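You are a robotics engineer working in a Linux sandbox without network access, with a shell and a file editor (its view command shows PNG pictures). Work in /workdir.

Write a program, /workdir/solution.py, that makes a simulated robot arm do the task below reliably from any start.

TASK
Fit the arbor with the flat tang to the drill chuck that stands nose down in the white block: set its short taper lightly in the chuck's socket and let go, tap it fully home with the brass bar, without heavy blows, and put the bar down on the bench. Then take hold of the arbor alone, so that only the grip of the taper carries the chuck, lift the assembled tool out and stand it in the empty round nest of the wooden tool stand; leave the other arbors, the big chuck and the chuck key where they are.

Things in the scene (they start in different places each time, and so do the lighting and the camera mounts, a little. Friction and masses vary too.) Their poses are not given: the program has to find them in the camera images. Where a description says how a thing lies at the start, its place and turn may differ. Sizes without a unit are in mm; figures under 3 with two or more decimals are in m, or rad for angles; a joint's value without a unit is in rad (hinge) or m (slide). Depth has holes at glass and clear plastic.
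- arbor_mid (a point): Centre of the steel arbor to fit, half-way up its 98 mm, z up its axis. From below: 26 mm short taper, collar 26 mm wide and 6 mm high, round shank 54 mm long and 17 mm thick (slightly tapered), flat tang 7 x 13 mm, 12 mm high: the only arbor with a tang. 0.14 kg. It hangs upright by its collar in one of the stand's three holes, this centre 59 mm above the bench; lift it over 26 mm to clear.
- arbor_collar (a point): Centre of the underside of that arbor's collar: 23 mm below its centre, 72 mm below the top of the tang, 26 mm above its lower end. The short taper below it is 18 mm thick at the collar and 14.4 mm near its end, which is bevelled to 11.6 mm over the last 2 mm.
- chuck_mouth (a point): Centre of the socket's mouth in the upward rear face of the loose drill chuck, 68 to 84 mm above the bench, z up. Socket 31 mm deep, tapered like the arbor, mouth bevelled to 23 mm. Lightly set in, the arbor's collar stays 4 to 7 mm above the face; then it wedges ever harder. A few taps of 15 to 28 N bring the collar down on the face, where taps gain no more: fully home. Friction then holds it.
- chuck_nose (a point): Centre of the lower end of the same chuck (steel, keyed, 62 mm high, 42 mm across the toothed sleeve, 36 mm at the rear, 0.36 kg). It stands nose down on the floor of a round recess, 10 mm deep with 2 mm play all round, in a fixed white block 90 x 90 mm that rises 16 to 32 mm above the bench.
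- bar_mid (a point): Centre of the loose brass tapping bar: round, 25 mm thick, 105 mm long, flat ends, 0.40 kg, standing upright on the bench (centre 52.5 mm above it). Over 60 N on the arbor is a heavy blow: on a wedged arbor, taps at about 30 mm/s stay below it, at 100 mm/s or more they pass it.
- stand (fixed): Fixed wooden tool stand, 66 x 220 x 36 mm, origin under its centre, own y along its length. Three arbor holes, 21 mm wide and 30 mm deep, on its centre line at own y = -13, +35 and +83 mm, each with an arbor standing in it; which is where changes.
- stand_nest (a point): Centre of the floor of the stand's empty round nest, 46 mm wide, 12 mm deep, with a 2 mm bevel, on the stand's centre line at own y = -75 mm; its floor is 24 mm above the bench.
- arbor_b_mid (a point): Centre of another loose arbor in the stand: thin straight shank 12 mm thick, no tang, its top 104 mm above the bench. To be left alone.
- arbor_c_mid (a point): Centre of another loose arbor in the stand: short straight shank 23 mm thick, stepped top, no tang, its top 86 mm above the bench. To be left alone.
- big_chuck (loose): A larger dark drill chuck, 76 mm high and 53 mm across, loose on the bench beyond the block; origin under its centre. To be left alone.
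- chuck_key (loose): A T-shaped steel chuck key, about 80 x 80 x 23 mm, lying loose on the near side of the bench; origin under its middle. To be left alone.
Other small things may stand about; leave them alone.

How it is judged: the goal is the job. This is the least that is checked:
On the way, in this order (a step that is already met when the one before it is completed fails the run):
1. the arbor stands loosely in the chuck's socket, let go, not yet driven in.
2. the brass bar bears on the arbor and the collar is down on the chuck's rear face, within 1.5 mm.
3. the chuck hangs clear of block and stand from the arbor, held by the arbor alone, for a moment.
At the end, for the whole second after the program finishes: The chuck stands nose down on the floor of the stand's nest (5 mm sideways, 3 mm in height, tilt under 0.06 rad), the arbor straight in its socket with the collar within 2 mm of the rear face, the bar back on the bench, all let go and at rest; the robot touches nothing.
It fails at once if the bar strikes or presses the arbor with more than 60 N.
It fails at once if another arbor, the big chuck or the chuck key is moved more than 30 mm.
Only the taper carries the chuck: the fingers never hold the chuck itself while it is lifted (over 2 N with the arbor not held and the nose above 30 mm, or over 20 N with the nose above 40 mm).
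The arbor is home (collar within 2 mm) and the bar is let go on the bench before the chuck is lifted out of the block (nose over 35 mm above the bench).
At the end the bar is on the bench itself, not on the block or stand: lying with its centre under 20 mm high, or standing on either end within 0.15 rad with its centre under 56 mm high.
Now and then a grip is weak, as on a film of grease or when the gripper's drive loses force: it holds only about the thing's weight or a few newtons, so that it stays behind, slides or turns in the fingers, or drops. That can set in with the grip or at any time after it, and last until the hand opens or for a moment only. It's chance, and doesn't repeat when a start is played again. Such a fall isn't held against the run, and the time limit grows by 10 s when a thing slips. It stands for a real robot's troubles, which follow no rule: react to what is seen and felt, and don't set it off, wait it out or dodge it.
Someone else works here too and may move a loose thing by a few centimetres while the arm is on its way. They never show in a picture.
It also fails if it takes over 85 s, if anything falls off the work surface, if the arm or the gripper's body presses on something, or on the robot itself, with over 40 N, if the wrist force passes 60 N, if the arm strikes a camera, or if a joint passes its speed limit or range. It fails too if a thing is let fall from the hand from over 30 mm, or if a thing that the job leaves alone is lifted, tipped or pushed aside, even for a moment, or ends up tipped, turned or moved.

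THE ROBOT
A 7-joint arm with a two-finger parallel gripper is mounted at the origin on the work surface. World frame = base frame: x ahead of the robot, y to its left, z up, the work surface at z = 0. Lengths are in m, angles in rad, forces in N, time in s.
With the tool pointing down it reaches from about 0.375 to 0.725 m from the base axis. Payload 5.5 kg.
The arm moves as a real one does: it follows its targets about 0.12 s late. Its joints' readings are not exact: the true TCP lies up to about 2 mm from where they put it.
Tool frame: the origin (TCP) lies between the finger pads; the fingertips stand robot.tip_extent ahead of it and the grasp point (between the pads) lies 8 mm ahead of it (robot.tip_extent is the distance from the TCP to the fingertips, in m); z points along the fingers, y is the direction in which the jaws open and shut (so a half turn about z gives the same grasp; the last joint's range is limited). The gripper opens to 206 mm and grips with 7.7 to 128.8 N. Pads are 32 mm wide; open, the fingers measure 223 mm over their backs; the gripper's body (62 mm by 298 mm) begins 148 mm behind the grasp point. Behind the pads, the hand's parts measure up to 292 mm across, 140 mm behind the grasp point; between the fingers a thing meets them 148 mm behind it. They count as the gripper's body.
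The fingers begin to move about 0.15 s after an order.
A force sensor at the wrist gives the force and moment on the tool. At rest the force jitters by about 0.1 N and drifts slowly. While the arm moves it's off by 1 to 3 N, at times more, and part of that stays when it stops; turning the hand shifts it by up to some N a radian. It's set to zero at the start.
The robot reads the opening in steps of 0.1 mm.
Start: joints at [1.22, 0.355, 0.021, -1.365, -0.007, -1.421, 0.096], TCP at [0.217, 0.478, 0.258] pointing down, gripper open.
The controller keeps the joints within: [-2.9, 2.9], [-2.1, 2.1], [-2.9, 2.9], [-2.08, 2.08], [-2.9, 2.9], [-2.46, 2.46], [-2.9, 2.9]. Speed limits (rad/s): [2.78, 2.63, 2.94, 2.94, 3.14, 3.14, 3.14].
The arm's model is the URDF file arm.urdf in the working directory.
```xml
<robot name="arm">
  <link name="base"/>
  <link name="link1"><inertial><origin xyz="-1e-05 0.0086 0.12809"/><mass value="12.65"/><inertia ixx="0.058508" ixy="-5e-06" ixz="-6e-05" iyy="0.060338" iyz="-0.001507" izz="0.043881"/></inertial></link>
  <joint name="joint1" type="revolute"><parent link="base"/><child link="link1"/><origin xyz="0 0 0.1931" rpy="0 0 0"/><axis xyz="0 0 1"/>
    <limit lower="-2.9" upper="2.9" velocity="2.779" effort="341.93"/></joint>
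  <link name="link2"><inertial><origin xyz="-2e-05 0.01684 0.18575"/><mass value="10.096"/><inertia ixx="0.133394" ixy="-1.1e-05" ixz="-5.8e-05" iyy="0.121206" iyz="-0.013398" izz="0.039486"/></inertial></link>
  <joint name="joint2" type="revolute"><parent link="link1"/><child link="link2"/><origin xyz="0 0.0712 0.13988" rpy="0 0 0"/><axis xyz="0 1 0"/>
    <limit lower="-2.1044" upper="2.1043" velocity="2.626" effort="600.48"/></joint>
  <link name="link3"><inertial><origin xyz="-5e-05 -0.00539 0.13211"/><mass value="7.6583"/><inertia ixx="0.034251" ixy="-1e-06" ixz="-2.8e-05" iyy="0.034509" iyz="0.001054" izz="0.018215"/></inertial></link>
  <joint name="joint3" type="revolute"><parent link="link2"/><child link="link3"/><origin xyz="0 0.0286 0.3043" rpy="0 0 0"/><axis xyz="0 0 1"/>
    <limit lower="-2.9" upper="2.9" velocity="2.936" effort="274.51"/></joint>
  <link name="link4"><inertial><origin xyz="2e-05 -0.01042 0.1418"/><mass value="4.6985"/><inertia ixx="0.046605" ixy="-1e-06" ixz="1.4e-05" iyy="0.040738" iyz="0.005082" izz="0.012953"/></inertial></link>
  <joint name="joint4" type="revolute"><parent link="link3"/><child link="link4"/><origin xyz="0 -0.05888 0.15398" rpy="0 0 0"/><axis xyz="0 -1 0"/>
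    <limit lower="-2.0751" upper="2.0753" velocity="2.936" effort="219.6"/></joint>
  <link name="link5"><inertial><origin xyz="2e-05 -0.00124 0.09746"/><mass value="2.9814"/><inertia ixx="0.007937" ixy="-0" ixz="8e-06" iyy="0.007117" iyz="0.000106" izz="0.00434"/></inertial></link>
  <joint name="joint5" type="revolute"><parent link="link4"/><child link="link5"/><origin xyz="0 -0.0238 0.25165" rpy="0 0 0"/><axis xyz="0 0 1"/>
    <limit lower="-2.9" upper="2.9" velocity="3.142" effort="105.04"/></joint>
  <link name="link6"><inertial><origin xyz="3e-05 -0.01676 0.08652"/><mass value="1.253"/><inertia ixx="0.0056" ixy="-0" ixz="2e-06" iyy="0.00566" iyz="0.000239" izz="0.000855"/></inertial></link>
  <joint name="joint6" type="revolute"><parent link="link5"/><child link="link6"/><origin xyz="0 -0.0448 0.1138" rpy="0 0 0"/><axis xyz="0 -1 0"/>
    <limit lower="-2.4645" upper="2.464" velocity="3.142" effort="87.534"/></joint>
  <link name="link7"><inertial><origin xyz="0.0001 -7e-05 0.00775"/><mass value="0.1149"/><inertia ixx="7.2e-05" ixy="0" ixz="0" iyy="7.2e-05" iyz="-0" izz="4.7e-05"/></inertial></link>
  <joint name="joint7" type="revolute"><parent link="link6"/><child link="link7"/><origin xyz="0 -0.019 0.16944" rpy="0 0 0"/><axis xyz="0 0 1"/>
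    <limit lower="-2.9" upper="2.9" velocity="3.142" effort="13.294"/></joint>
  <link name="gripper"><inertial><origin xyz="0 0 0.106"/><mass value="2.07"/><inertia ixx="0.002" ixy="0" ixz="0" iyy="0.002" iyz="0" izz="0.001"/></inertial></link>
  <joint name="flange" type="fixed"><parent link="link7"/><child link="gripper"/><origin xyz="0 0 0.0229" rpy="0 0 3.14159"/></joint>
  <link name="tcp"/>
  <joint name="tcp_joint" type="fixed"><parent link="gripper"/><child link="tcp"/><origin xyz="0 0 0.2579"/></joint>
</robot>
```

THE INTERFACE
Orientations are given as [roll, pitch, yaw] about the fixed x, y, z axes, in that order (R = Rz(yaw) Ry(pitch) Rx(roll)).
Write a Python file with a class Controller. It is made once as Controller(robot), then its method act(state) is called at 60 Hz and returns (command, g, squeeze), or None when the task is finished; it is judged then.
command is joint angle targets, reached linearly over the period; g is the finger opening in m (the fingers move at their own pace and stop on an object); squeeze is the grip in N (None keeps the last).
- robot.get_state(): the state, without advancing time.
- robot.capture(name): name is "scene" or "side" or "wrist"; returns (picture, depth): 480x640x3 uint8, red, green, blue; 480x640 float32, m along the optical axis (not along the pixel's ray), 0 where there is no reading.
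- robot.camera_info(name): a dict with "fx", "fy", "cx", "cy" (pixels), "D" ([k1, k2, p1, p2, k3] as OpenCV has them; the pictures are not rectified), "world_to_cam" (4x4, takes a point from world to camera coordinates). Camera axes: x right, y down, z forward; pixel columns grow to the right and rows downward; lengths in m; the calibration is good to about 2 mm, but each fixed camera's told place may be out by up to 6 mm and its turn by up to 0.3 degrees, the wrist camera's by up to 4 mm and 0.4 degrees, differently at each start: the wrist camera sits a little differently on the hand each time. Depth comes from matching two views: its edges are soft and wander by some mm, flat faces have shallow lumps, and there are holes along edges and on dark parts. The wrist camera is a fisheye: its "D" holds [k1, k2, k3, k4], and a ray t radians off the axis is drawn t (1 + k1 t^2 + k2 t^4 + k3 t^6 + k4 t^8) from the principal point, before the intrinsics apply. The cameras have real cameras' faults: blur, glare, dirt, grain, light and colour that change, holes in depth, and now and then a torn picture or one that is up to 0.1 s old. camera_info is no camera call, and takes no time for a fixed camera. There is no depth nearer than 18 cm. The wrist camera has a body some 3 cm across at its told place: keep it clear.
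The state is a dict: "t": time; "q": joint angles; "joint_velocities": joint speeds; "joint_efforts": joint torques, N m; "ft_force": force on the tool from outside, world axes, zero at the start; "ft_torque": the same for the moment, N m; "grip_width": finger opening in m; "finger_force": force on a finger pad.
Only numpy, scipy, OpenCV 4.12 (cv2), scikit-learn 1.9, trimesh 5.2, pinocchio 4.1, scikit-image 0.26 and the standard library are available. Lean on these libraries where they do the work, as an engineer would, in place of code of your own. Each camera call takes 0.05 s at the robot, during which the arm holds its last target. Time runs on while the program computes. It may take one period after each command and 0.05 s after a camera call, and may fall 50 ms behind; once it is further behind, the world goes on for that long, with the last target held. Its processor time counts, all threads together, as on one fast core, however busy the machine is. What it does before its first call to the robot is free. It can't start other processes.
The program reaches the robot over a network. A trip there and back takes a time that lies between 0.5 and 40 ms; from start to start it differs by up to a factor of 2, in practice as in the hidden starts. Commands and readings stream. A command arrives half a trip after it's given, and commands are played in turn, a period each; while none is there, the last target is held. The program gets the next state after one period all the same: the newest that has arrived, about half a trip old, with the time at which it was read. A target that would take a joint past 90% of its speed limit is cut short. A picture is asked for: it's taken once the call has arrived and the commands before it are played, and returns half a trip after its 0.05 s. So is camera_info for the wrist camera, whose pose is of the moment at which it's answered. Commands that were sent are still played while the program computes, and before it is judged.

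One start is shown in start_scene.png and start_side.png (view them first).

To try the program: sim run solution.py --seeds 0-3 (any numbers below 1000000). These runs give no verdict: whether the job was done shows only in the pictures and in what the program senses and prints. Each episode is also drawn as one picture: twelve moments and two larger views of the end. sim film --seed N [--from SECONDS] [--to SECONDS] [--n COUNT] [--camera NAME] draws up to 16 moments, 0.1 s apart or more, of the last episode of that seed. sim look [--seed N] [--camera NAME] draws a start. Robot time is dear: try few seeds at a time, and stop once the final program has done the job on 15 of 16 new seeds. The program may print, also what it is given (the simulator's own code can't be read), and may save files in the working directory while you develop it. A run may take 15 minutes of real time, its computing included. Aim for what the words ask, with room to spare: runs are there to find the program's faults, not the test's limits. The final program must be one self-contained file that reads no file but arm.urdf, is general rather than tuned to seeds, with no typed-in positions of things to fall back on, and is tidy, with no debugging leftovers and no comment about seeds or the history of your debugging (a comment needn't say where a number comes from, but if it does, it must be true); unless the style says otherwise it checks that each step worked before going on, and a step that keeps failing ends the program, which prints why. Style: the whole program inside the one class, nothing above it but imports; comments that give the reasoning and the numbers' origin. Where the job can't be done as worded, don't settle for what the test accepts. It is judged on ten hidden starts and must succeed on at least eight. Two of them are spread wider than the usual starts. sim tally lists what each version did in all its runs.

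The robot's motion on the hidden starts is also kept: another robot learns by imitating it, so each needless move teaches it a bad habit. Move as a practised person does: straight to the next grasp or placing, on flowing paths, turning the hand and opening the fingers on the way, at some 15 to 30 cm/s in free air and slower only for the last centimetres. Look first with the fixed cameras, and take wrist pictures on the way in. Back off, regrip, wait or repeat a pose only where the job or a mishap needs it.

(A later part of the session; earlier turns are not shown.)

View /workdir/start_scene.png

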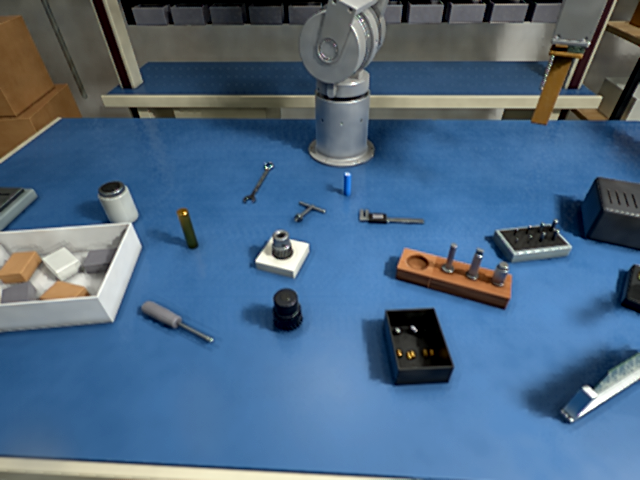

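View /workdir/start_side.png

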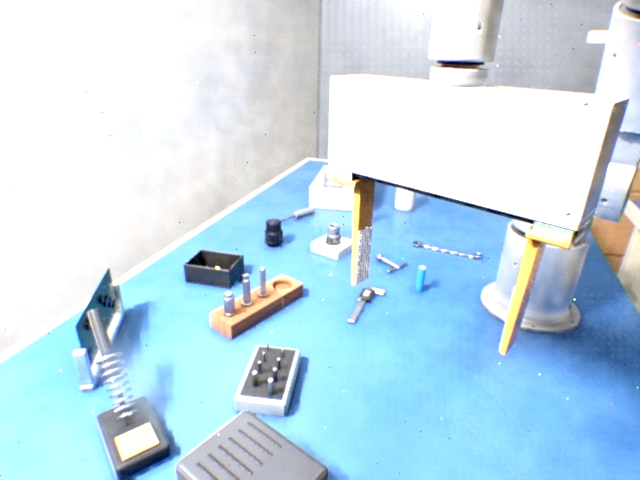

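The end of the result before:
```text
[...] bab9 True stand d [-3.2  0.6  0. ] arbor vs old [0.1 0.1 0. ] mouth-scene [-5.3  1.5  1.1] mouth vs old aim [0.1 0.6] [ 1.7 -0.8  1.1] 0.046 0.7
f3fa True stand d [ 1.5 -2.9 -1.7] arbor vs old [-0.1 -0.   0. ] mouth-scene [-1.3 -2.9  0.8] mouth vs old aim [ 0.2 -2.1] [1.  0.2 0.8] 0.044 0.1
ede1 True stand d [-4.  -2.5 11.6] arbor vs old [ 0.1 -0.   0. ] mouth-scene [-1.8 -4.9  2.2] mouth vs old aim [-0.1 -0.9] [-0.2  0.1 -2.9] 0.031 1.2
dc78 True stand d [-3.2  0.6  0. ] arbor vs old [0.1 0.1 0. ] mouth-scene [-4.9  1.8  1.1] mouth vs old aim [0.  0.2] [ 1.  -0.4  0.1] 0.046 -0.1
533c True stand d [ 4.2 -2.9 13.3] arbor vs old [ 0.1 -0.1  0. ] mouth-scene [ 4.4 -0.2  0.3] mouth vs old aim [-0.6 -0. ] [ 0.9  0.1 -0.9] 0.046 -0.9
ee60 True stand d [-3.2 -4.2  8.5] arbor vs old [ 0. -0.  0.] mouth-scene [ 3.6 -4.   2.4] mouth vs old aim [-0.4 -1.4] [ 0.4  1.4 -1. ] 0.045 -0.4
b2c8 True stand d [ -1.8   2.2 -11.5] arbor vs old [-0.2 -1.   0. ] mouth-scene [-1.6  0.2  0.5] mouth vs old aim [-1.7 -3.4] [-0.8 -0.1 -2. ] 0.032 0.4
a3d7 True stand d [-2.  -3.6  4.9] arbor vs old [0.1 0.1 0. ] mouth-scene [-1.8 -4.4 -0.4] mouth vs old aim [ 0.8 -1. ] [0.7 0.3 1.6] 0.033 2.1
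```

```bash
cd /workdir && wc -l solution.py && sed -n 1,420p solution.py
```

```bash
cd /workdir && sed -n 420,860p solution.py
```

```bash
cd /workdir && sed -n 860,1300p solution.py; cat dev/wrap.py dev/inj.py dev/ed.py dev/off.py; ls dev data
```

```text
1261 solution.py
import collections
import itertools
from types import SimpleNamespace

import cv2
import numpy as np
import pinocchio as pin
from scipy.interpolate import CubicHermiteSpline
from scipy.ndimage import map_coordinates
from scipy.optimize import least_squares
from scipy.spatial import cKDTree


class Controller:
    """Fits the tanged arbor to the drill chuck, taps it home and stands the tool in the nest.

    The job is a generator that yields once per control period. The scene camera gives rough places,
    one wrist picture on the way down gives each exact one, and the force sensor ends every placing.
    Arbor, bar and assembled tool are all round, so a pose is a pair: the centre of the lower end,
    and the axis from there to the top. Lengths are in m, forces in N, angles in rad.
    """

    DT = 1 / 60
    UP = np.array([0.0, 0.0, 1.0])

    # Sizes from the task's description.
    STAND_HALF, STAND_TOP = (0.033, 0.110), 0.036
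    HOLES, NEST_Y, NEST_FLOOR = (-0.013, 0.035, 0.083), -0.075, 0.024
    BLOCK_HALF = (0.045, 0.045)
    CHUCK_LENGTH, RECESS_DEPTH = 0.062, 0.010
    TAPER_LENGTH, COLLAR_TO_TOP = 0.026, 0.072
    BAR_LENGTH, BAR_RADIUS = 0.105, 0.0125

    # Half sections as (radius, height) in mm, from the description; the shank's taper and the chuck's
    # steps are read off wrist pictures. The 7 x 13 mm tang counts as round.
    ARBOR_SECTION = [(0, 0), (5.8, 0), (7.2, 2), (9, 26), (13, 26), (13, 32), (8.5, 32), (7.3, 86), (5, 86), (5, 98), (0, 98)]
    CHUCK_SECTION = [(0, 0), (16.5, 0), (16.5, 9), (21, 9), (21, 36), (18, 48), (18, 62)]
    SECTIONS = {"arbor": ARBOR_SECTION,
                "bar": [(0, 0), (12.5, 0), (12.5, 105), (0, 105)],
                "tool": CHUCK_SECTION + [(r, h + 36) for r, h in ARBOR_SECTION[4:]]}

    # tips: height of the fingertips above the lower end; 11 mm above the collar keeps them off collar and
    # chuck. width: what the jaws must read. squeeze: in the air; the bar's is high so that taps cannot shift it.
    GRIPS = {"arbor": SimpleNamespace(tips=0.043, width=0.016, squeeze=25.0),
             "bar": SimpleNamespace(tips=0.045, width=0.024, squeeze=100.0),
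             "tool": SimpleNamespace(tips=0.079, width=0.016, squeeze=60.0)}
    # While a thing stands on something, a hard grip makes a rigid loop in which the arm's settling alone
    # presses with over 50 N (measured). A light grip slides first, and still carries the 5 N tool.
    LIGHT_SQUEEZE = 14.0

    FREE_SPEED, DOWN_SPEED, LOOK_SPEED = 0.28, 0.15, 0.05
    # The TCP strays sideways by about 2 mm per m/s^2 of vertical acceleration (measured), and the holes
    # have 1.5 to 2 mm of play: hence the softer value for the first and last centimetres.
    ACCEL, SOFT_ACCEL = 0.7, 0.25
    # The arm stops some 0.1 s late, so a rigid contact peaks at 2.4 to 3.6 N per mm/s (measured on the
    # arbor when home, and on the bench). These speeds keep that near half of the 60 N limit or below.
    TOUCH_SPEED, TAP_SPEED = 0.008, 0.011
    # Gap under a carried thing at the picture: about as far as it can slide without leaving the fingers.
    HOVER = 0.045
    FINGER_ROOM = 0.032  # the jaws open by this much more than the thing's width
    SWING_HEIGHT = 0.18  # above the tallest thing, the arbor in the chuck (163 mm at most)

    class Failure(Exception):
        """A step that cannot be completed; ends the program."""

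    class Mishap(Exception):
        """A thing has slipped, or is not where it should be; the step can be taken up again."""

    def __init__(self, robot):
        cv2.setNumThreads(1)
        self.model = pin.buildModelFromUrdf("arm.urdf")
        self.data = self.model.createData()
        self.tcp_frame = self.model.getFrameId("tcp")
        self.q_limit = self.model.upperPositionLimit - 0.02
        self.distance_maps = {kind: self.distance_map(section) for kind, section in self.SECTIONS.items()}

        self.robot, self.tip = robot, robot.tip_extent
        self.state = robot.get_state()
        self.history = collections.deque([self.state], maxlen=30)
        self.q = np.array(self.state["q"])
        hand = self.forward(self.q)
        self.pos, self.rot, self.vel = hand[:3, 3], hand[:3, :3], np.zeros(3)  # as commanded
        self.opening, self.squeeze = self.state["grip_width"], None
        self.cameras = {name: robot.camera_info(name) for name in ("scene", "wrist")}
        self.mount = np.linalg.inv(self.cameras["wrist"]["world_to_cam"] @ hand)  # wrist camera in the tool frame

        self.stand = self.hole = self.mouth = self.block_turn = self.yaw = None  # set by survey()
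        self.first_view = self.obstacles = None
        self.exit = np.zeros(3)  # near this point, the TCP moves sideways only above it
        self.places = {}  # where the lower end of each thing last stood
        self.load = None  # what is in the hand, and how it lies there
        self.tang_error = 0.0  # by how much depth overstates the tang's height
        self.tapped_home = False
        self.steps = self.job()

    def act(self, state):
        self.state = state
        self.remember(state)
        before = self.pos
        try:
            if self.load and self.load.watched and not self.mind_grip():
                self.load.watched = False
                self.steps.throw(self.Mishap(f"the {self.load.kind} slips"))
            else:
                next(self.steps)
        except StopIteration:
            return None
        except (self.Failure, self.Mishap) as reason:
            self.say(f"stopped: {reason}")
            return None
        self.vel = (self.pos - before) / self.DT
        self.q = self.inverse(self.pos, self.rot, self.q)
        return self.q, self.opening, self.squeeze

    def say(self, text):
        print(f"{self.state['t']:5.1f} s  {text}")

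    # ------------------------------------------------------------------ the job

    def job(self):
        self.survey()
        yield from self.handle("arbor", self.spot_arbor, self.set_arbor_in, self.socket_seat)
        gap = self.places["arbor"][2] + self.TAPER_LENGTH - self.mouth[2]
        self.say(f"the arbor stands in the socket, its collar {1000 * gap:.1f} mm above the face")
        self.places["tool"] = np.r_[self.places["arbor"][:2], self.mouth[2] - self.CHUCK_LENGTH]
        yield from self.handle("bar", self.spot_bar, self.tap_and_put_bar_down, self.bar_place)
        self.say("the bar is back on the bench")
        yield from self.handle("tool", self.spot_tool, self.stand_tool_in_nest, self.nest_floor)
        self.say(f"done: the tool stands in the nest, {1000 * self.apart(self.places['tool'], self.nest_floor()):.1f} mm off centre")

    def handle(self, kind, spot, deliver, destination):
        """Picks a thing up and delivers it; after a mishap, carries on from wherever the thing then is."""
        pose = None
        for _ in range(6):
            try:
                if self.load is None:
                    yield from (self.pick(kind, pose) if pose else self.fetch(kind, spot))
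                return (yield from deliver())
            except self.Mishap as mishap:
                self.say(mishap)
            pose = yield from self.recover(kind, destination())
            if pose and self.needs_no_more(kind, pose, destination()):
                self.places[kind] = pose[0]
                return (yield from self.withdraw(kind))
        raise self.Failure(f"the {kind} went astray six times")

    def needs_no_more(self, kind, pose, destination):
        """Whether a thing that slipped has ended up where it was to go anyway."""
        end, axis = pose
        if kind == "bar":
            middle = end[2] + axis[2] * self.BAR_LENGTH / 2
            return self.tapped_home and (middle < 0.016 or (axis[2] > 0.99 and middle < 0.056))
        return axis[2] > 0.998 and self.apart(end, destination) < 0.004 and abs(end[2] - destination[2]) < 0.004

    def set_arbor_in(self):
        # Lightly set in, the collar stays 4 to 7 mm up; the tip passes the mouth 20 mm before that.
        yield from self.set_down(self.socket_seat, entry=0.020, leeway=0.004)

    def socket_seat(self, view=None):
        if view:
            self.refine_chuck(view)
        return self.mouth + (0.006 - self.TAPER_LENGTH) * self.UP

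    def tap_and_put_bar_down(self):
        if not self.tapped_home:
            yield from self.tap_home()
        # A slide along the plain bar does not show unless the camera looks down on its top.
        yield from self.set_down(self.bar_place, entry=0.0, leeway=0.010 if self.load_leans else 0.002)

    def bar_place(self, view=None):
        """Where the bar was taken from is known to be free."""
        return self.places["bar"]

    def tap_home(self):
        """Taps, a little harder each time, until a harder tap gains nothing.

        Measured: the wedge yields 0.1 mm or more per extra newton and takes 35 to 45 N in all; the collar
        on the face yields next to nothing. A tap peaks up to 4 N above the force at which it is turned back.
        """
        home = np.r_[self.places["tool"][:2], self.mouth[2] + self.COLLAR_TO_TOP]
        yield from self.line_up(lambda view=None: home, entry=0.007, gap=0.010, end_speed=self.TAP_SPEED)
        rest, turn_back, hardest, last, peaks = self.force(6)[2], 18.0, 48.0, None, []
        for _ in range(12):
            tap = yield from self.tap(rest, turn_back, home[2] - 0.004)
            if tap.peak is None:
                yield from self.regrip_on_tang(np.r_[home[:2], tap.level])
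                last = None
                continue
            peaks.append(round(tap.peak))
            if last and last.level - tap.level < 0.0002 and tap.peak > 28 and (tap.peak > last.peak + 3 or last.peak > hardest):
                if tap.level > home[2] + 0.003:
                    raise self.Failure("the arbor has jammed short of the chuck's face")
                self.tapped_home = True
                self.say(f"taps of {peaks} N; the last gained {1000 * (last.level - tap.level):.2f} mm: home")
                return
            turn_back, last = min(max(turn_back + 4, tap.peak + 6), hardest), tap
        raise self.Failure("the arbor is not home after twelve taps")

    def tap(self, rest, turn_back, lowest):
        """One tap. Gives its peak and the level it left the tang at; no peak if the bar slid in the fingers."""
        touch = None
        while (push := self.force(1)[2] - rest) < turn_back:
            touch = (touch or self.load_end[2]) if push > 2.5 else None  # 2.5 N: most of the bar's weight
            if self.load_end[2] < lowest:
                if touch is None:
                    raise self.Failure("the bar finds no arbor to tap")
                return SimpleNamespace(peak=None, level=touch - push / 6e3)  # the wedge's 6 N per mm
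            # Easing off above 25 N halves what the arm's lag adds to the hardest taps.
            self.pos = self.pos - self.TAP_SPEED * (0.55 if push > 25 else 1.0) * self.DT * self.UP
            yield
        # The hop: a quick 6 mm up and 2.5 mm down again, which frees the joints' friction both ways.
        top, samples = self.tcp[2] + 0.006, []
        for height in [*np.linspace(self.pos[2], top, 7)[1:], *[top] * 6, *np.linspace(top, top - 0.0025, 7)[1:]]:
            samples.append((self.load_end[2], self.force(1)[2] - rest))
            self.pos = np.r_[self.pos[:2], height]
            yield
        heights, pushes = np.array(samples).T
        deepest = heights.argmin()
        # Arm, pads and bar spring back by 1 mm per 85 N (measured).
        return SimpleNamespace(peak=pushes.max(), level=heights[deepest] + pushes[deepest] / 85e3)

    def regrip_on_tang(self, tang):
        """The bar slides in the fingers instead of driving. It now rests on the tang: take a new grip there."""
        self.say("the bar slides in the fingers")
        self.shift_load(np.array([0.0, 1000 * (self.load_end[2] - tang[2]), 0.0]))
        self.load.slipped = True
        self.measure_load(self.look("wrist"))
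        if self.apart(self.load_end, tang) > 0.003 or self.load_axis[2] < 0.997:
            raise self.Mishap("the bar does not stand squarely enough on the tang to be let go")
        load = self.load
        yield from self.open(load.width + 0.003, until=load.width + 0.001)
        yield from self.close("bar", (self.tcp + self.rot @ load.end, self.UP), load.squeeze)
        self.squeeze = load.squeeze
        yield from self.slide(self.pos + 0.005 * self.UP)

    def stand_tool_in_nest(self):
        # The nose enters the nest 12 mm above its floor.
        yield from self.set_down(self.nest_floor, entry=0.012, leeway=0.0016)
        yield from self.withdraw("tool")
        pose = self.fit_standing(self.look("wrist"), "tool", self.nest_floor())
        if pose is None or self.apart(pose[0], self.nest_floor()) > 0.005:
            raise self.Mishap("the tool does not stand in the nest")
        self.places["tool"] = pose[0]

    def nest_floor(self, view=None):
        if view:
            self.refine_stand(view, span=0.004, turn=0.015)
        return self.on_stand(self.NEST_Y, self.NEST_FLOOR)

    # ------------------------------------------------------------------ picking and placing

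    def fetch(self, kind, spot):
        """Flies to an upright thing, takes a picture on the way down and grips it."""
        # Wide fingers hide less of a bar that someone has shifted; they narrow on the way down.
        self.opening = 0.10 if kind == "bar" else self.GRIPS[kind].width + self.FINGER_ROOM
        for _ in range(3):
            expected = self.places[kind]
            above = self.over(kind, expected) + self.HOVER * self.UP
            yield from self.go(above, self.upright(above, 0.0))
            self.places[kind] = spot(self.look("wrist"))
            if self.apart(self.places[kind], expected) < 0.04:
                return (yield from self.pick(kind, (self.places[kind], self.UP)))
        raise self.Mishap(f"the {kind} is not where it was seen")

    def over(self, kind, end):
        """The TCP when the fingertips are level with the top of an upright thing."""
        return end + (self.length(kind) + self.tip) * self.UP

    def withdraw(self, kind):
        yield from self.slide(np.r_[self.pos[:2], max(self.pos[2], self.over(kind, self.places[kind])[2] + 0.03)])

    def pick(self, kind, pose):
        end, axis = pose
        if axis[2] < 0.98:
            return (yield from self.pick_fallen(kind, pose))
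        grip, over = self.GRIPS[kind], self.over(kind, end)
        goal = end + axis * grip.tips + self.tip * self.UP
        rot, self.opening = self.upright(goal, 0.0), grip.width + self.FINGER_ROOM
        # Fingers that are still round the thing go straight back down; otherwise they come from above it.
        if self.apart(self.pos, goal) > (0.04 if self.pos[2] > over[2] + 0.025 else 0.008) or self.angle_to(rot) > 0.3:
            yield from self.go(over + 0.035 * self.UP, rot)
        yield from self.unhindered(self.slide(goal, rot, lined_up=over[2] + 0.005))
        yield from self.close(kind, pose, grip.squeeze)
        # Lifting straight until the fingers would be off it, the hand cannot drag over a thing that stays behind.
        self.load.origin, self.exit = self.load_end, over

    def close(self, kind, pose, squeeze):
        """Grips lightly; squeeze is for when the thing is in the air."""
        self.opening, self.squeeze = 0.0, self.LIGHT_SQUEEZE
        for _ in range(50):
            yield
            if min(state["finger_force"] for state in list(self.history)[-2:]) > 0.8 * self.LIGHT_SQUEEZE:
                break
        view = self.look("wrist")
        if abs(self.held_width - self.GRIPS[kind].width) > 0.003:
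            raise self.Mishap(f"the jaws closed to {1000 * self.held_width:.1f} mm, which is not the {kind}")
        end, axis = (pose[0] - self.tcp) @ self.rot, pose[1] @ self.rot
        # The jaws centre the thing, so it lies in the tool's x-z plane: a lower end, and a turn about y.
        self.load = SimpleNamespace(kind=kind, end=end * (1, 0, 1), turn=np.arctan2(-axis[0], -axis[2]), width=self.held_width,
                                    squeeze=squeeze, origin=None, watched=True, slipped=False, depth_error=0.0)
        # Depth is out by up to about 1 %, or 3 mm at the fingers. Nothing has slid yet, so that error shows now.
        seen = self.fit_load(view)
        if seen is not None:
            self.load.depth_error = np.clip((self.shifted_load(seen * (1, 1, 0))[0] - self.load.end)[2], -0.004, 0.004)
            seen = self.fit_load(view)
        if seen is not None:
            self.shift_load(seen if self.is_plain(seen) or self.load_leans else seen * (0.3, 0.0, 0.3))

    def open(self, opening, until):
        self.opening, self.load = opening, None
        for _ in range(60):
            if self.state["grip_width"] > until:
                return
            yield
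        raise self.Failure("the fingers do not open")

    def let_go(self, kind):
        width = self.GRIPS[kind].width
        yield from self.open(width + self.FINGER_ROOM, until=width + 0.008)

    def mind_grip(self):
        """Firms the grip once the load is 20 mm clear of its place. False if the grip is failing: if the jaws
        narrow, or if the pads lose force while setting the load back is still safe and quick."""
        load = self.load
        if load.origin is not None and np.linalg.norm(self.load_end - load.origin) > 0.02:
            load.origin, self.squeeze = None, load.squeeze
        if load.origin is not None and self.state["finger_force"] < 0.7 * self.LIGHT_SQUEEZE:
            return False
        return self.held_width > load.width - 0.0015

    @property
    def held_width(self):
        """The opening, less the pads' give of 0.011 mm per N (measured)."""
        return self.state["grip_width"] + 1.1e-5 * self.state["finger_force"]

    def line_up(self, aim, entry, gap, end_speed):
        """Brings the load upright to a gap above aim(view), measuring target and load in one picture."""
        for _ in range(3):
            above = aim() + self.HOVER * self.UP
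            rot = self.upright(above, self.load.turn)
            yield from self.go(above - rot @ self.load.end, rot)
            view = self.look("wrist")
            shifted, target = self.measure_load(view), aim(view)
            if shifted < 0.012:
                righting = np.cross(self.load_axis, self.UP)
                rot = pin.exp3(righting * (np.linalg.norm(righting) > 0.025)) @ self.rot
                seated = target - rot @ self.load.end
                self.exit = seated + (entry + 0.006) * self.UP
                yield from self.slide(seated + gap * self.UP, rot, seated[2] + gap + 0.004, end_speed, speed=0.10)
                return target
        raise self.Failure(f"the {self.load.kind} keeps shifting in the fingers")

    def set_down(self, aim, entry, leeway):
        """Stands the load on aim(view), lets go once it is borne at the right height, and checks that it stands.

        entry is how far above its seat the load enters a hole; leeway is how well the seat's height is known.
        """
        kind = self.load.kind
        for _ in range(3):
            gap, speed = (entry + 0.003, 0.02) if entry else (leeway + 0.003, self.TOUCH_SPEED)
            target = yield from self.line_up(aim, entry, gap, speed)
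            smooth = yield from self.feel_down(target[2], leeway)
            if not smooth:
                self.measure_load(self.look("wrist"))
                if self.load_end[2] > target[2] + leeway + 0.001 or self.load_axis[2] < 0.995:
                    self.say(f"the {kind} stopped {1000 * (self.load_end[2] - target[2]):.1f} mm above its seat")
                    self.squeeze = self.load.squeeze
                    continue
            end = self.load_end
            yield from self.let_go(kind)
            self.exit = self.over(kind, end)
            if self.fit_standing(self.look("wrist"), kind, end) is None:
                raise self.Mishap(f"the {kind} did not stay standing")
            self.places[kind] = end
            return
        raise self.Failure(f"the {kind} will not go down on its seat")

    def feel_down(self, seat, leeway):
        """Lowers the load until something bears it, giving way sideways to bevels.
        True if it met nothing until the seat, so that it cannot have been shifted in the fingers."""
        self.squeeze = self.LIGHT_SQUEEZE * (2.5 if self.load_leans else 1.0)
        rest, stuck = self.force(6), 0
        while self.load_end[2] > seat - leeway - 0.002:
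            height = self.load_end[2] - seat
            felt = self.force(2) - rest
            # The sensor's zero moves as the arm slows down, so it is followed until contact is near.
            near = height < leeway + 0.003
            if not near and felt[2] < 3.0:
                rest = rest + 0.08 * felt
            speed = self.TOUCH_SPEED if height < leeway + 0.007 else 0.02
            if felt[2] > (2.0 if near else 3.0):
                if height < leeway or stuck * self.DT > 0.8:
                    # Takes back the travel that is still on its way to the arm.
                    self.pos = np.r_[self.pos[:2], self.tcp[2] + 0.001]
                    return not stuck
                # Too early: a bevel or a rim. Lean on it with about 5 N while the side force steers.
                stuck += 1
                speed = np.clip(0.001 * (5.0 - felt[2]), -0.02, 0.003)
                self.pos = np.r_[self.pos[:2], max(self.pos[2], self.tcp[2] - 0.001)]
            side = np.linalg.norm(felt[:2])
            give = felt[:2] / (side + 1e-9) * np.clip(0.003 * (side - 1.0), 0.0, 0.005)
            self.pos = self.pos + np.r_[give, -speed] * self.DT
            yield
        return False

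    @property
    def load_end(self):
        hand = self.forward(self.state["q"])
        return hand[:3, 3] + hand[:3, :3] @ self.load.end

    @property
    def load_axis(self):
        return self.rot @ self.axis_in_hand(self.load.turn)

    @property
    def load_leans(self):
        """Whether the load is far from in line with the fingers, and so held by the pads' corners only."""
        return abs(self.load.turn) > 0.4

    @staticmethod
```

```text
    @staticmethod
    def axis_in_hand(turn):
        return np.array([-np.sin(turn), 0.0, -np.cos(turn)])

    def length(self, kind):
        return self.SECTIONS[kind][-1][1] / 1000

    # ------------------------------------------------------------------ mishaps

    def recover(self, kind, destination):
        """Stops and takes stock. Gives the thing's pose, or None if it is still in the hand."""
        for _ in range(3):
            if self.load:
                self.load.watched = False
            yield from self.halt()
            if self.load is None:
                break
            try:
                return (yield from self.secure_load())
            except self.Mishap as mishap:
                self.say(mishap)
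        if self.load:
            raise self.Failure(f"the {kind} keeps slipping")
        yield from self.let_go(kind)
        yield from self.wait(0.15)
        view = self.look("wrist")
        for end in (self.places[kind], destination):
            if pose := self.fit_standing(view, kind, end):
                self.exit = self.over(kind, pose[0])
                return pose
        return (yield from self.search(kind))

    def secure_load(self):
        """A load that has only just left its place is set back for a new grip; any other is carried on."""
        load = self.load
        yield from self.wait(0.2)
        if self.state["grip_width"] < 0.004:  # less than the tang's 7 mm: the hand is empty
            self.load = None
            raise self.Mishap(f"the {load.kind} has left the fingers")
        self.measure_load(self.look("wrist"))
        origin, load.origin = load.origin, None
        load.width, load.watched = self.held_width, True
        if origin is not None and self.apart(self.load_end, origin) < 0.005 and self.load_axis[2] > 0.99:
            if self.load_end[2] > origin[2] + 0.003:
                yield from self.feel_down(origin[2], 0.003)
                self.measure_load(self.look("wrist"))
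            if self.load_end[2] < origin[2] + 0.005:
                yield from self.let_go(load.kind)
                return origin, self.UP
        self.squeeze = load.squeeze
        return None

    def search(self, kind):
        """Finds a fallen thing: the scene camera says what is new, the wrist camera what it is and how it lies."""
        lost_at = self.pos
        yield from self.slide(np.r_[self.pos[:2], max(self.pos[2], 0.24)])
        for _ in range(3):
            heaps = self.new_heaps(self.look("scene"), kind, lost_at, 0.6)
            for heap in sorted(heaps, key=lambda heap: self.apart(heap, lost_at).min())[:2]:
                centre = heap.mean(axis=0)
                # The camera sits 71 mm along the tool's x; this brings the heap out from behind the fingers.
                post = centre[:2] - 0.04 * self.pointing_down(self.yaw)[:2, 0]
                post = np.r_[post * np.clip(np.linalg.norm(post), 0.40, 0.68) / np.linalg.norm(post), 0.21]
                yield from self.go(post, self.upright(post, 0.0), end_speed=0.0)
                last = None
                for _ in range(8):  # until it has stopped rolling
                    yield from self.wait(0.25)
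                    pose = self.fit_fallen(self.look("wrist"), kind, centre)
                    if pose is None:
                        break
                    if last and np.linalg.norm(pose[0] - last[0]) < 0.0015:
                        self.say(f"found the {kind} at {np.round(pose[0], 3)}, axis {np.round(pose[1], 2)}")
                        return pose
                    last, centre = pose, pose[0] + pose[1] * self.length(kind) / 2
            yield from self.wait(0.3)
        raise self.Failure(f"the {kind} is nowhere to be seen at rest")

    def pick_fallen(self, kind, pose):
        """Grips a fallen thing with the hand leaning 40 degrees towards its top; leaning the other way then
        holds it upright. If that is out of reach or blocked, it is first laid down where it is not."""
        grip = self.GRIPS[kind]
        self.opening = grip.width + 0.02
        around = self.cloud(self.look("wrist"), pose[0], 0.3, stride=2)
        around = around[(around[:, 2] > 0.006) & (self.off_surface(around, kind, *pose) > 0.008)]
        poses = [pose] + [(pose[0] + pose[1] * self.BAR_LENGTH, -pose[1])] * (kind == "bar")
        for lean in (0.7, 0.5, 0.0):
            options = [option for pose in poses for side in (1, -1) for height in (grip.tips + 0.014, grip.tips + 0.026)
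                       if (option := self.leaning_grasp(kind, pose, lean, side, height, around))]
            if options:
                break
        else:
            raise self.Failure(f"the {kind} lies where the hand cannot get at it")
        _, pose, goal, rot = min(options, key=lambda option: option[0])
        yield from self.go(goal + 0.07 * self.UP, rot)
        yield from self.unhindered(self.slide(goal + 0.003 * self.UP, speed=0.08))
        # The TCP's height is only good to 2 mm, so the last of the way, close to the bench, is felt out.
        yield from self.wait(0.15)
        rest = self.force(4)[2]
        while self.pos[2] > goal[2] and self.force(1)[2] < rest + 2.5:
            self.pos = self.pos - 0.004 * self.DT * self.UP
            yield
        if self.force(1)[2] > rest + 2.5:
            self.pos = self.pos + 0.002 * self.UP
        yield from self.close(kind, pose, 110.0)
        self.exit = goal + 0.06 * self.UP
        self.squeeze, self.load.slipped = self.load.squeeze, True  # its weight would turn it in a light grip
        if abs(self.load.turn) > 1.2:
            yield from self.lay_out()

    def leaning_grasp(self, kind, pose, lean, side, height, around):
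        """One way to grip a fallen thing at a height along it, as (cost, pose, TCP, rotation), or None."""
        end, axis = pose
        jaws = np.cross(self.UP, axis) / np.linalg.norm(axis[:2])
        lean = min(lean, np.arccos(axis[2]))
        fingers = -np.cos(lean) * self.UP - np.sin(lean) * np.cross(jaws, self.UP)
        rot = np.c_[np.cross(side * jaws, fingers), side * jaws, fingers]
        # The grasp point goes on the axis, unless the lowest corner of the 32 mm pads would then touch the
        # bench, or reach more than 11 mm below a lying thing's axis.
        point = end + height * axis
        goal = point - 0.008 * fingers
        corner = goal[2] - self.tip * np.cos(lean) - 0.016 * np.sin(lean)
        goal[2] += max(0.0, -corner, (point[2] - 0.011 - corner) * (axis[2] < 0.35))
        solutions = [self.solve(np.r_[goal[:2], z], rot) for z in (goal[2], self.SWING_HEIGHT + height)]
        if any(q is None for q in solutions):
            return None
        # Boxes round the open fingers, the gripper's body and the camera, as (centre, half size).
        half = self.opening / 2
        boxes = [((0, s * (half + 0.004), -0.06), (0.018, 0.007, 0.08)) for s in (-1, 1)]
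        boxes += [((0, 0, -0.2), (0.04, 0.16, 0.08)), (self.mount[:3, 3], (0.03, 0.03, 0.03))]
        hits = 0
        for rise in (0.0, 0.02, 0.04):
            local = (around - goal - rise * self.UP) @ rot
            hits += sum(np.all(np.abs(local - centre) < size, axis=1).sum() for centre, size in boxes)
        if hits > 6:
            return None
        # With the camera on top now, it sees the lower end and its target later.
        return hits + 5 * (side < 0) + np.abs(solutions[1] - self.q).max() + 20 * height, pose, goal, rot

    def lay_out(self):
        """Lays the load down on the nearest free patch of bench, crosswise to the arm, where the hand can lean."""
        kind = self.load.kind
        radius, bearing = np.meshgrid(np.arange(0.47, 0.6, 0.02), np.arange(-0.8, 0.8, 0.03))
        spots = np.c_[(radius * np.cos(bearing)).ravel(), (radius * np.sin(bearing)).ravel()]
        room = cKDTree(self.obstacles[:, :2]).query(spots)[0]
        spot = spots[np.argmax(np.minimum(room, 0.10) - 0.05 * self.apart(spots, self.pos))]
        axis = self.load_axis
        turns = np.arctan2(spot[1], spot[0]) - np.arctan2(axis[1], axis[0]) + np.array([0.5, -0.5]) * np.pi
        rots = [pin.exp3(turn * self.UP) @ self.rot for turn in turns]
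        goal = np.r_[spot, self.tip + 0.06]
        rot = min(rots, key=lambda rot: (self.solve(goal, rot) is None, self.angle_to(rot)))
        lowest = min(self.load_end[2] + axis[2] * h / 1000 - r / 1000 for r, h in self.SECTIONS[kind])
        height = max(self.tcp[2] - lowest, self.tip + 0.002)
        yield from self.go(goal, rot)
        yield from self.slide(np.r_[spot, height + 0.005], end_speed=self.TOUCH_SPEED)
        yield from self.feel_down(self.load_end[2] - self.tcp[2] + height, 0.002)
        yield from self.let_go(kind)
        raise self.Mishap(f"the {kind} is laid out for a better grip")

    # ------------------------------------------------------------------ moving

    def wait(self, seconds):
        for _ in range(round(seconds / self.DT)):
            yield

    def halt(self):
        """Brakes at about twice the usual rate."""
        vel = self.vel
        for share in np.linspace(1, 0, int(np.linalg.norm(vel) / 1.5 / self.DT) + 2)[1:]:
            self.pos = self.pos + share * vel * self.DT
            yield

    def unhindered(self, motion):
        """Runs a motion of the empty hand, and backs off if it meets more than the sensor's error in motion."""
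        rest = self.force(10)
        for _ in motion:
            if np.linalg.norm(self.force(2) - rest) > 12.0:
                self.pos, self.vel = self.tcp + 0.002 * self.UP, np.zeros(3)
                yield from self.slide(self.pos + 0.03 * self.UP)
                raise self.Mishap("the fingers met something on the way down")
            yield

    def go(self, goal, rot, end_speed=LOOK_SPEED):
        """Takes the hand to a point above the work."""
        leaning = max(self.rot[2, 2], rot[2, 2]) > -0.94
        near = self.apart(self.pos, goal) < 0.03
        if self.angle_to(rot) > 1.3 or (leaning and (self.angle_to(rot) > 0.3 or not near)):
            yield from self.swing(goal, rot)
            yield from self.slide(goal, end_speed=end_speed)
        elif near:
            if self.pos[2] < self.exit_height:
                yield from self.slide(np.r_[self.pos[:2], self.exit_height], end_speed=self.LOOK_SPEED)
            yield from self.slide(goal, rot)
        else:
            yield from self.arc(goal, rot, end_speed)

    @property
    def exit_height(self):
        return self.exit[2] if self.apart(self.pos, self.exit) < 0.05 else 0.0

    def arc(self, goal, rot, end_speed):
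        """Rises clear, crosses over whatever stands between, and comes down on the goal; the corners are
        parabolas 30 mm high and up to 70 mm long."""
        start, across = self.pos, (goal - self.pos)[:2]
        share = np.clip((self.obstacles[:, :2] - start[:2]) @ across / (across @ across + 1e-9), 0, 1)
        between = ((np.linalg.norm(self.obstacles[:, :2] - start[:2] - share[:, None] * across, axis=1) < 0.035)
                   & (self.apart(self.obstacles, start) > 0.03) & (self.apart(self.obstacles, goal) > 0.03))
        hang = -(self.rot @ self.load.end)[2] if self.load else self.tip
        safe = self.obstacles[between, 2].max(initial=0.0) + hang + 0.025
        leave = max(self.exit_height + 0.03, safe)
        rising = leave > start[2]
        first = np.r_[start[:2], max(leave, start[2] + 0.03)] if rising else start
        last = np.r_[goal[:2], max(goal[2] + 0.038, safe)]
        cut = (last - first) * min(0.07 / np.linalg.norm(last - first), 0.49)
        corners = [(first - 0.03 * self.UP, first, first + cut)] * bool(rising) + [(last - cut, last, last - 0.03 * self.UP)]
        u = np.linspace(0, 1, 60)[:, None]
        path = np.vstack([start, *((1 - u) ** 2 * a + 2 * u * (1 - u) * b + u ** 2 * c for a, b, c in corners), goal])
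        yield from self.follow(path, rot, self.FREE_SPEED, end_speed, turn_over=(0.15 * rising, 0.92))

    def slide(self, goal, rot=None, lined_up=None, end_speed=0.0, speed=DOWN_SPEED):
        """A move that is mostly up or down. Its sideways part and its turn are over at the height lined_up."""
        start, u = self.pos, np.linspace(0, 1, 200)[:, None]
        done = 1.0
        if lined_up is not None and start[2] > lined_up + 0.005:
            done = min((start[2] - lined_up) / (start[2] - goal[2]), 1.0)
        path = start + (goal - start) * np.c_[self.ease(u / done), self.ease(u / done), u]
        yield from self.follow(path, self.rot if rot is None else rot, speed, end_speed, turn_over=(0.0, done))

    def follow(self, path, rot, top_speed, end_speed, turn_over):
        """Runs along a path as fast as the speed and acceleration limits allow, starting at the present speed."""
        run = np.r_[0, np.cumsum(np.linalg.norm(np.diff(path, axis=0), axis=1))] + 1e-9 * np.arange(len(path))
        s = np.linspace(0, run[-1], int(run[-1] / 0.001) + 5)
        path = np.column_stack([np.interp(s, run, column) for column in path.T])
        bend = np.linalg.norm(np.gradient(np.gradient(path, s, axis=0), s, axis=0), axis=1)
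        start, turn = self.rot, pin.log3(rot @ self.rot.T)
        turn_speed = 1.0 * s[-1] * (turn_over[1] - turn_over[0]) / (np.linalg.norm(turn) + 1e-9)  # about 1 rad/s
        speed = np.minimum(min(top_speed, turn_speed), np.sqrt(self.ACCEL / (bend + 1e-6)))
        speed[0], speed[-1] = max(self.vel @ (path[1] - path[0]) / s[1], 0.0), end_speed
        soft = (s < 0.02 * (self.load is not None)) | (s > s[-1] - 0.012 * (end_speed < self.LOOK_SPEED))
        # Under an acceleration limit a, the squared speed changes by at most 2 a ds, forwards and backwards.
        gain = np.cumsum(2 * np.where(soft, self.SOFT_ACCEL, self.ACCEL) * s[1])
        forwards = np.minimum.accumulate(speed ** 2 - gain) + gain
        backwards = np.minimum.accumulate((speed ** 2 + gain)[::-1])[::-1] - gain
        speed = np.sqrt(np.maximum(np.minimum(forwards, backwards), 0.0))
        times = np.r_[0, np.cumsum(2 * s[1] / (speed[1:] + speed[:-1]))]
        ticks = np.linspace(0, times[-1], int(np.ceil(times[-1] / self.DT)) + 1)[1:]
        for done in CubicHermiteSpline(times, s, speed)(ticks):
            self.pos = np.array([np.interp(done, s, column) for column in path.T])
            self.rot = pin.exp3(turn * self.ease((done / s[-1] - turn_over[0]) / (turn_over[1] - turn_over[0]))) @ start
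            yield

    def swing(self, goal, rot):
        """Large turns of the hand are made high up and in joint space, which keeps within the joints' ranges."""
        height = self.SWING_HEIGHT + (np.linalg.norm(self.load.end) if self.load else 0.03)
        yield from self.slide(np.r_[self.pos[:2], max(self.pos[2], height)])
        start, end = self.q, self.solve(np.r_[goal[:2], max(goal[2] + 0.02, height)], rot)
        if end is None:
            raise self.Failure("the hand cannot be turned as needed")
        seconds = max(np.abs(end - start).max() / 1.0, self.apart(self.pos, goal) / 0.18, 0.6)
        for u in np.linspace(0, 1, int(seconds / self.DT))[1:]:
            self.q = start + self.ease(u) * (end - start)
            hand = self.forward(self.q)
            self.pos, self.rot = np.r_[hand[:2, 3], max(hand[2, 3], height)], hand[:3, :3]
            self.q = self.inverse(self.pos, self.rot, self.q, rounds=6)
            yield

    @staticmethod
    def ease(x):
        x = np.clip(x, 0, 1)
        return x * x * (3 - 2 * x)

    # ------------------------------------------------------------------ kinematics and readings

    def forward(self, q):
        pin.framesForwardKinematics(self.model, self.data, np.asarray(q))
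        return self.data.oMf[self.tcp_frame].homogeneous.copy()

    def inverse(self, pos, rot, q, rounds=3, centring=0.005):
        """Damped Newton steps. The spare freedom draws joint 3 to zero; a joint at its limit is left out."""
        weight = np.array([1, 1, 1, 0.2, 0.2, 0.2])
        for _ in range(rounds):
            hand = self.forward(q)
            error = weight * np.r_[pos - hand[:3, 3], pin.log3(rot @ hand[:3, :3].T)]
            jac = weight[:, None] * pin.computeFrameJacobian(self.model, self.data, q, self.tcp_frame, pin.LOCAL_WORLD_ALIGNED)
            drift = -centring * q * (np.arange(7) == 2)
            for _ in range(2):
                step = drift + jac.T @ np.linalg.solve(jac @ jac.T + 1e-4 * np.eye(6), error - jac @ drift)
                blocked = np.abs(q + step) > self.q_limit
                if not blocked.any():
                    break
                jac = jac * ~blocked
            q = np.clip(q + step / max(1.0, np.abs(step).max() / 0.3), -self.q_limit, self.q_limit)
        return q

    def solve(self, pos, rot):
        """Joint angles for a distant pose, elbow up and with room to spare in every joint, or None."""
        bearing, yaw = np.arctan2(pos[1], pos[0]), np.arctan2(rot[0, 1], -rot[1, 1])
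        seed = np.array([bearing, 0.4, 0.0, -1.4, 0.0, -1.3, (bearing - yaw + np.pi) % (2 * np.pi) - np.pi])
        q = self.inverse(pos, rot, seed, rounds=16, centring=0.3)
        hand = self.forward(q)
        reached = np.linalg.norm(hand[:3, 3] - pos) < 0.002 and np.linalg.norm(hand[:3, :3] - rot) < 0.02
        # Elbow and wrist also keep away from straight (singular), and the wrist from folding on the forearm.
        roomy = np.all(np.abs(q) < self.q_limit - 0.04) and q[3] < -0.35 and -2.1 < q[5] < -0.3
        return q if reached and roomy else None

    def upright(self, pos, turn):
        """The hand's rotation at pos that holds upright a load which is turned in the fingers by turn."""
        tilt = pin.exp3(np.array([0.0, -turn, 0.0]))
        bearing = np.arctan2(pos[1], pos[0])
        if abs(turn) < 0.3:
            # Joint 7 is about bearing minus yaw, and ends at 2.9.
            return self.pointing_down(np.clip(self.yaw, bearing - 2.5, bearing + 2.5)) @ tilt
        # A hand that leans far has room only crosswise to the arm.
        rots = [self.pointing_down(bearing + side * (np.pi / 2 + more)) @ tilt for more in (0, 0.3, -0.3, 0.6, -0.6) for side in (1, -1)]
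        for pair in zip(rots[::2], rots[1::2]):
            for rot in sorted(pair, key=self.angle_to):
                if all(self.solve(np.r_[pos[:2], z], rot) is not None for z in (pos[2], 0.28)):
                    return rot
        raise self.Failure("the load cannot be held upright there")

    @staticmethod
    def pointing_down(yaw):
        c, s = np.cos(yaw), np.sin(yaw)
        return np.array([[c, s, 0.0], [s, -c, 0.0], [0.0, 0.0, -1.0]])

    def angle_to(self, rot):
        return np.linalg.norm(pin.log3(rot @ self.rot.T))

    @staticmethod
    def apart(points, centre):
        """Horizontal distance."""
        return np.hypot(points[..., 0] - centre[0], points[..., 1] - centre[1])

    @property
    def tcp(self):
        return self.forward(self.state["q"])[:3, 3]

    def remember(self, state):
        if state["t"] > self.history[-1]["t"]:
            self.history.append(state)

    def force(self, readings):
        return np.mean([state["ft_force"] for state in list(self.history)[-readings:]], axis=0)

    # ------------------------------------------------------------------ finding things

    def survey(self):
        """Rough places of everything from the scene camera; and the wrist camera's true place on the hand."""
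        self.calibrate_wrist()
        for _ in range(4):
            view = self.look("scene")
            points = self.workspace(view)
            found = {"stand": self.find_stand(view, points), "chuck": self.find_chuck(points), "bar": self.find_bar(points)}
            missing = [name for name, place in found.items() if place is None]
            if not missing:
                break
        else:
            raise self.Failure(f"cannot see the {' or the '.join(missing)}")
        self.stand, self.mouth, self.places["bar"] = found.values()
        self.refine_stand(view, span=0.008, turn=0.05)
        fits = [(*self.fit_flat(view, self.block_outline(view, turn), 0.008, self.mouth, 0.1), turn) for turn in np.arange(8) * np.pi / 16]
        change, _, turn = max(fits, key=lambda fit: fit[1])
        self.mouth, self.block_turn = self.mouth + np.r_[change[:2], 0.0], turn + change[2]
        self.hole = self.guess_hole(view, points)
        self.places["arbor"] = self.on_stand(self.hole, self.STAND_TOP - self.TAPER_LENGTH)
        # The jaws work across the row of arbors, and keep that heading all through, so that what is left
        # of the wrist camera's error is the same for every thing and cancels.
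        start_yaw = np.arctan2(self.rot[1, 0], self.rot[0, 0])
        self.yaw = start_yaw + (self.stand[2] - start_yaw) % np.pi - np.pi / 2
        self.first_view, self.obstacles = view, points[points[:, 2] > 0.008, :3]
        view.bar = self.places["bar"]

    def workspace(self, view):
        """Points, with their warmth, within and a little beyond the arm's reach and lower than the hand."""
        points = self.cloud(view, (0.45, 0.0), 0.65, warmth=True)
        reach = self.apart(points, (0.0, 0.0))
        return points[(reach > 0.28) & (reach < 0.82) & (points[:, 0] > 0.15) & (points[:, 2] < 0.15)]

    def calibrate_wrist(self):
        """The camera's told place is out by millimetres. The open fingers' outline corrects it sideways, the
        bench corrects its height."""
        half, edges = self.state["grip_width"] / 2, []
        for side in (-1, 1):  # fingers 32 mm wide and (223 - 206) / 2 mm thick
            pad, back = side * half, side * (half + 0.0085)
            edges += [self.line((0.016, back, 0.012), (0.016, back, -0.09), 24),
                      self.line((0.014, pad, self.tip), (-0.014, pad, self.tip), 16),
                      self.line((-0.016, pad, 0.015), (-0.016, pad, -0.04), 16)]
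        view = self.look("wrist")
        view.pose, view.free = self.mount, np.ones_like(view.free)
        shift, _ = self.fit(view, self.join(edges), np.eye(3), (0.007, 0.007, 0.009))
        self.mount[:3, 3] += (-shift[0], -shift[1], view.bench_error)

    def find_stand(self, view, points):
        """Best match of the stand's rectangle with what is level at its height and wood-coloured: (x, y, turn)."""
        cell = 0.005
        x, y = np.meshgrid(np.arange(0.25, 0.85, cell), np.arange(-0.55, 0.55, cell), indexing="ij")
        u, v = self.pixels_of(view, np.stack([x, y, np.full_like(x, self.STAND_TOP)], -1))
        level = np.abs(self.unproject(view, u, v)[..., 2] - self.STAND_TOP) < 0.007
        evidence = (level * (0.4 + 0.6 * (self.warmth(view)[v, u] > 0.03))).astype(np.float32)
        kx, ky = np.mgrid[-26:27, -26:27] * cell
        best = (0.0,)
        for turn in np.radians(np.arange(-90, 90, 4)):
            outside = np.maximum(np.abs(kx * np.cos(turn) + ky * np.sin(turn)) - self.STAND_HALF[0],
                                 np.abs(ky * np.cos(turn) - kx * np.sin(turn)) - self.STAND_HALF[1])
            inner, border = outside < 0, (outside >= 0) & (outside < 0.012)
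            score = cv2.filter2D(evidence, -1, (inner / inner.sum() - 0.5 * border / border.sum()).astype(np.float32))
            at = np.unravel_index(score.argmax(), score.shape)
            best = max(best, (score[at], x[at], y[at], turn))
        if best[0] < 0.2:
            return None
        # The arbors stand in the half towards the stand's own +y.
        own = (points[points[:, 2] > 0.06, :3] - (*best[1:3], 0.0)) @ pin.exp3(best[3] * self.UP)
        along = own[(np.abs(own[:, 0]) < 0.02) & (np.abs(own[:, 1]) < self.STAND_HALF[1]), 1]
        return np.array([*best[1:3], best[3] + np.pi * (along.mean() < 0)]) if len(along) else None

    def on_stand(self, y, z):
        x0, y0, turn = self.stand
        return np.array([x0 - y * np.sin(turn), y0 + y * np.cos(turn), z])

    def refine_stand(self, view, span, turn):
        centre = self.on_stand(0.0, self.STAND_TOP)
        outline = self.join([self.box(view, centre, self.STAND_HALF, self.stand[2]),
                             self.circle(self.on_stand(self.NEST_Y, self.STAND_TOP), 0.024, 16),
                             *(self.circle(self.on_stand(y, self.STAND_TOP + 0.005), 0.013, 16) for y in self.HOLES)])
        self.stand = self.stand + self.fit_flat(view, outline, span, centre, turn)[0]

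    def guess_hole(self, view, points):
        """From afar the tang is too small to see; of the two tall arbors, the 17 mm thick one has it."""
        def shank_match(y, radius):
            sight = self.on_stand(y, 0.0) - view.pose[:3, 3]
            side = np.cross(sight, self.UP) / np.linalg.norm(sight[:2])
            outline = self.join(self.line(self.on_stand(y, 0.048) + s * radius * side, self.on_stand(y, 0.094) + s * radius * side, 16)
                                for s in (-1, 1))
            return self.fit(view, outline, [side], [0.002], blur=0.6)[1]

        tall = sorted(self.HOLES, key=lambda y: points[self.apart(points, self.on_stand(y, 0.0)) < 0.02, 2].max(initial=0.0))[1:]
        return max(tall, key=lambda y: shank_match(y, 0.0085) - shank_match(y, 0.006))

    def spot_arbor(self, view):
        """From close by, the heights tell: the tang ends 108 mm above the bench, the other arbors 104 and 86 mm."""
        self.refine_stand(view, span=0.012, turn=0.04)
        tops = {y: self.top_at(view, self.on_stand(y, 0.0)) for y in self.HOLES}
```

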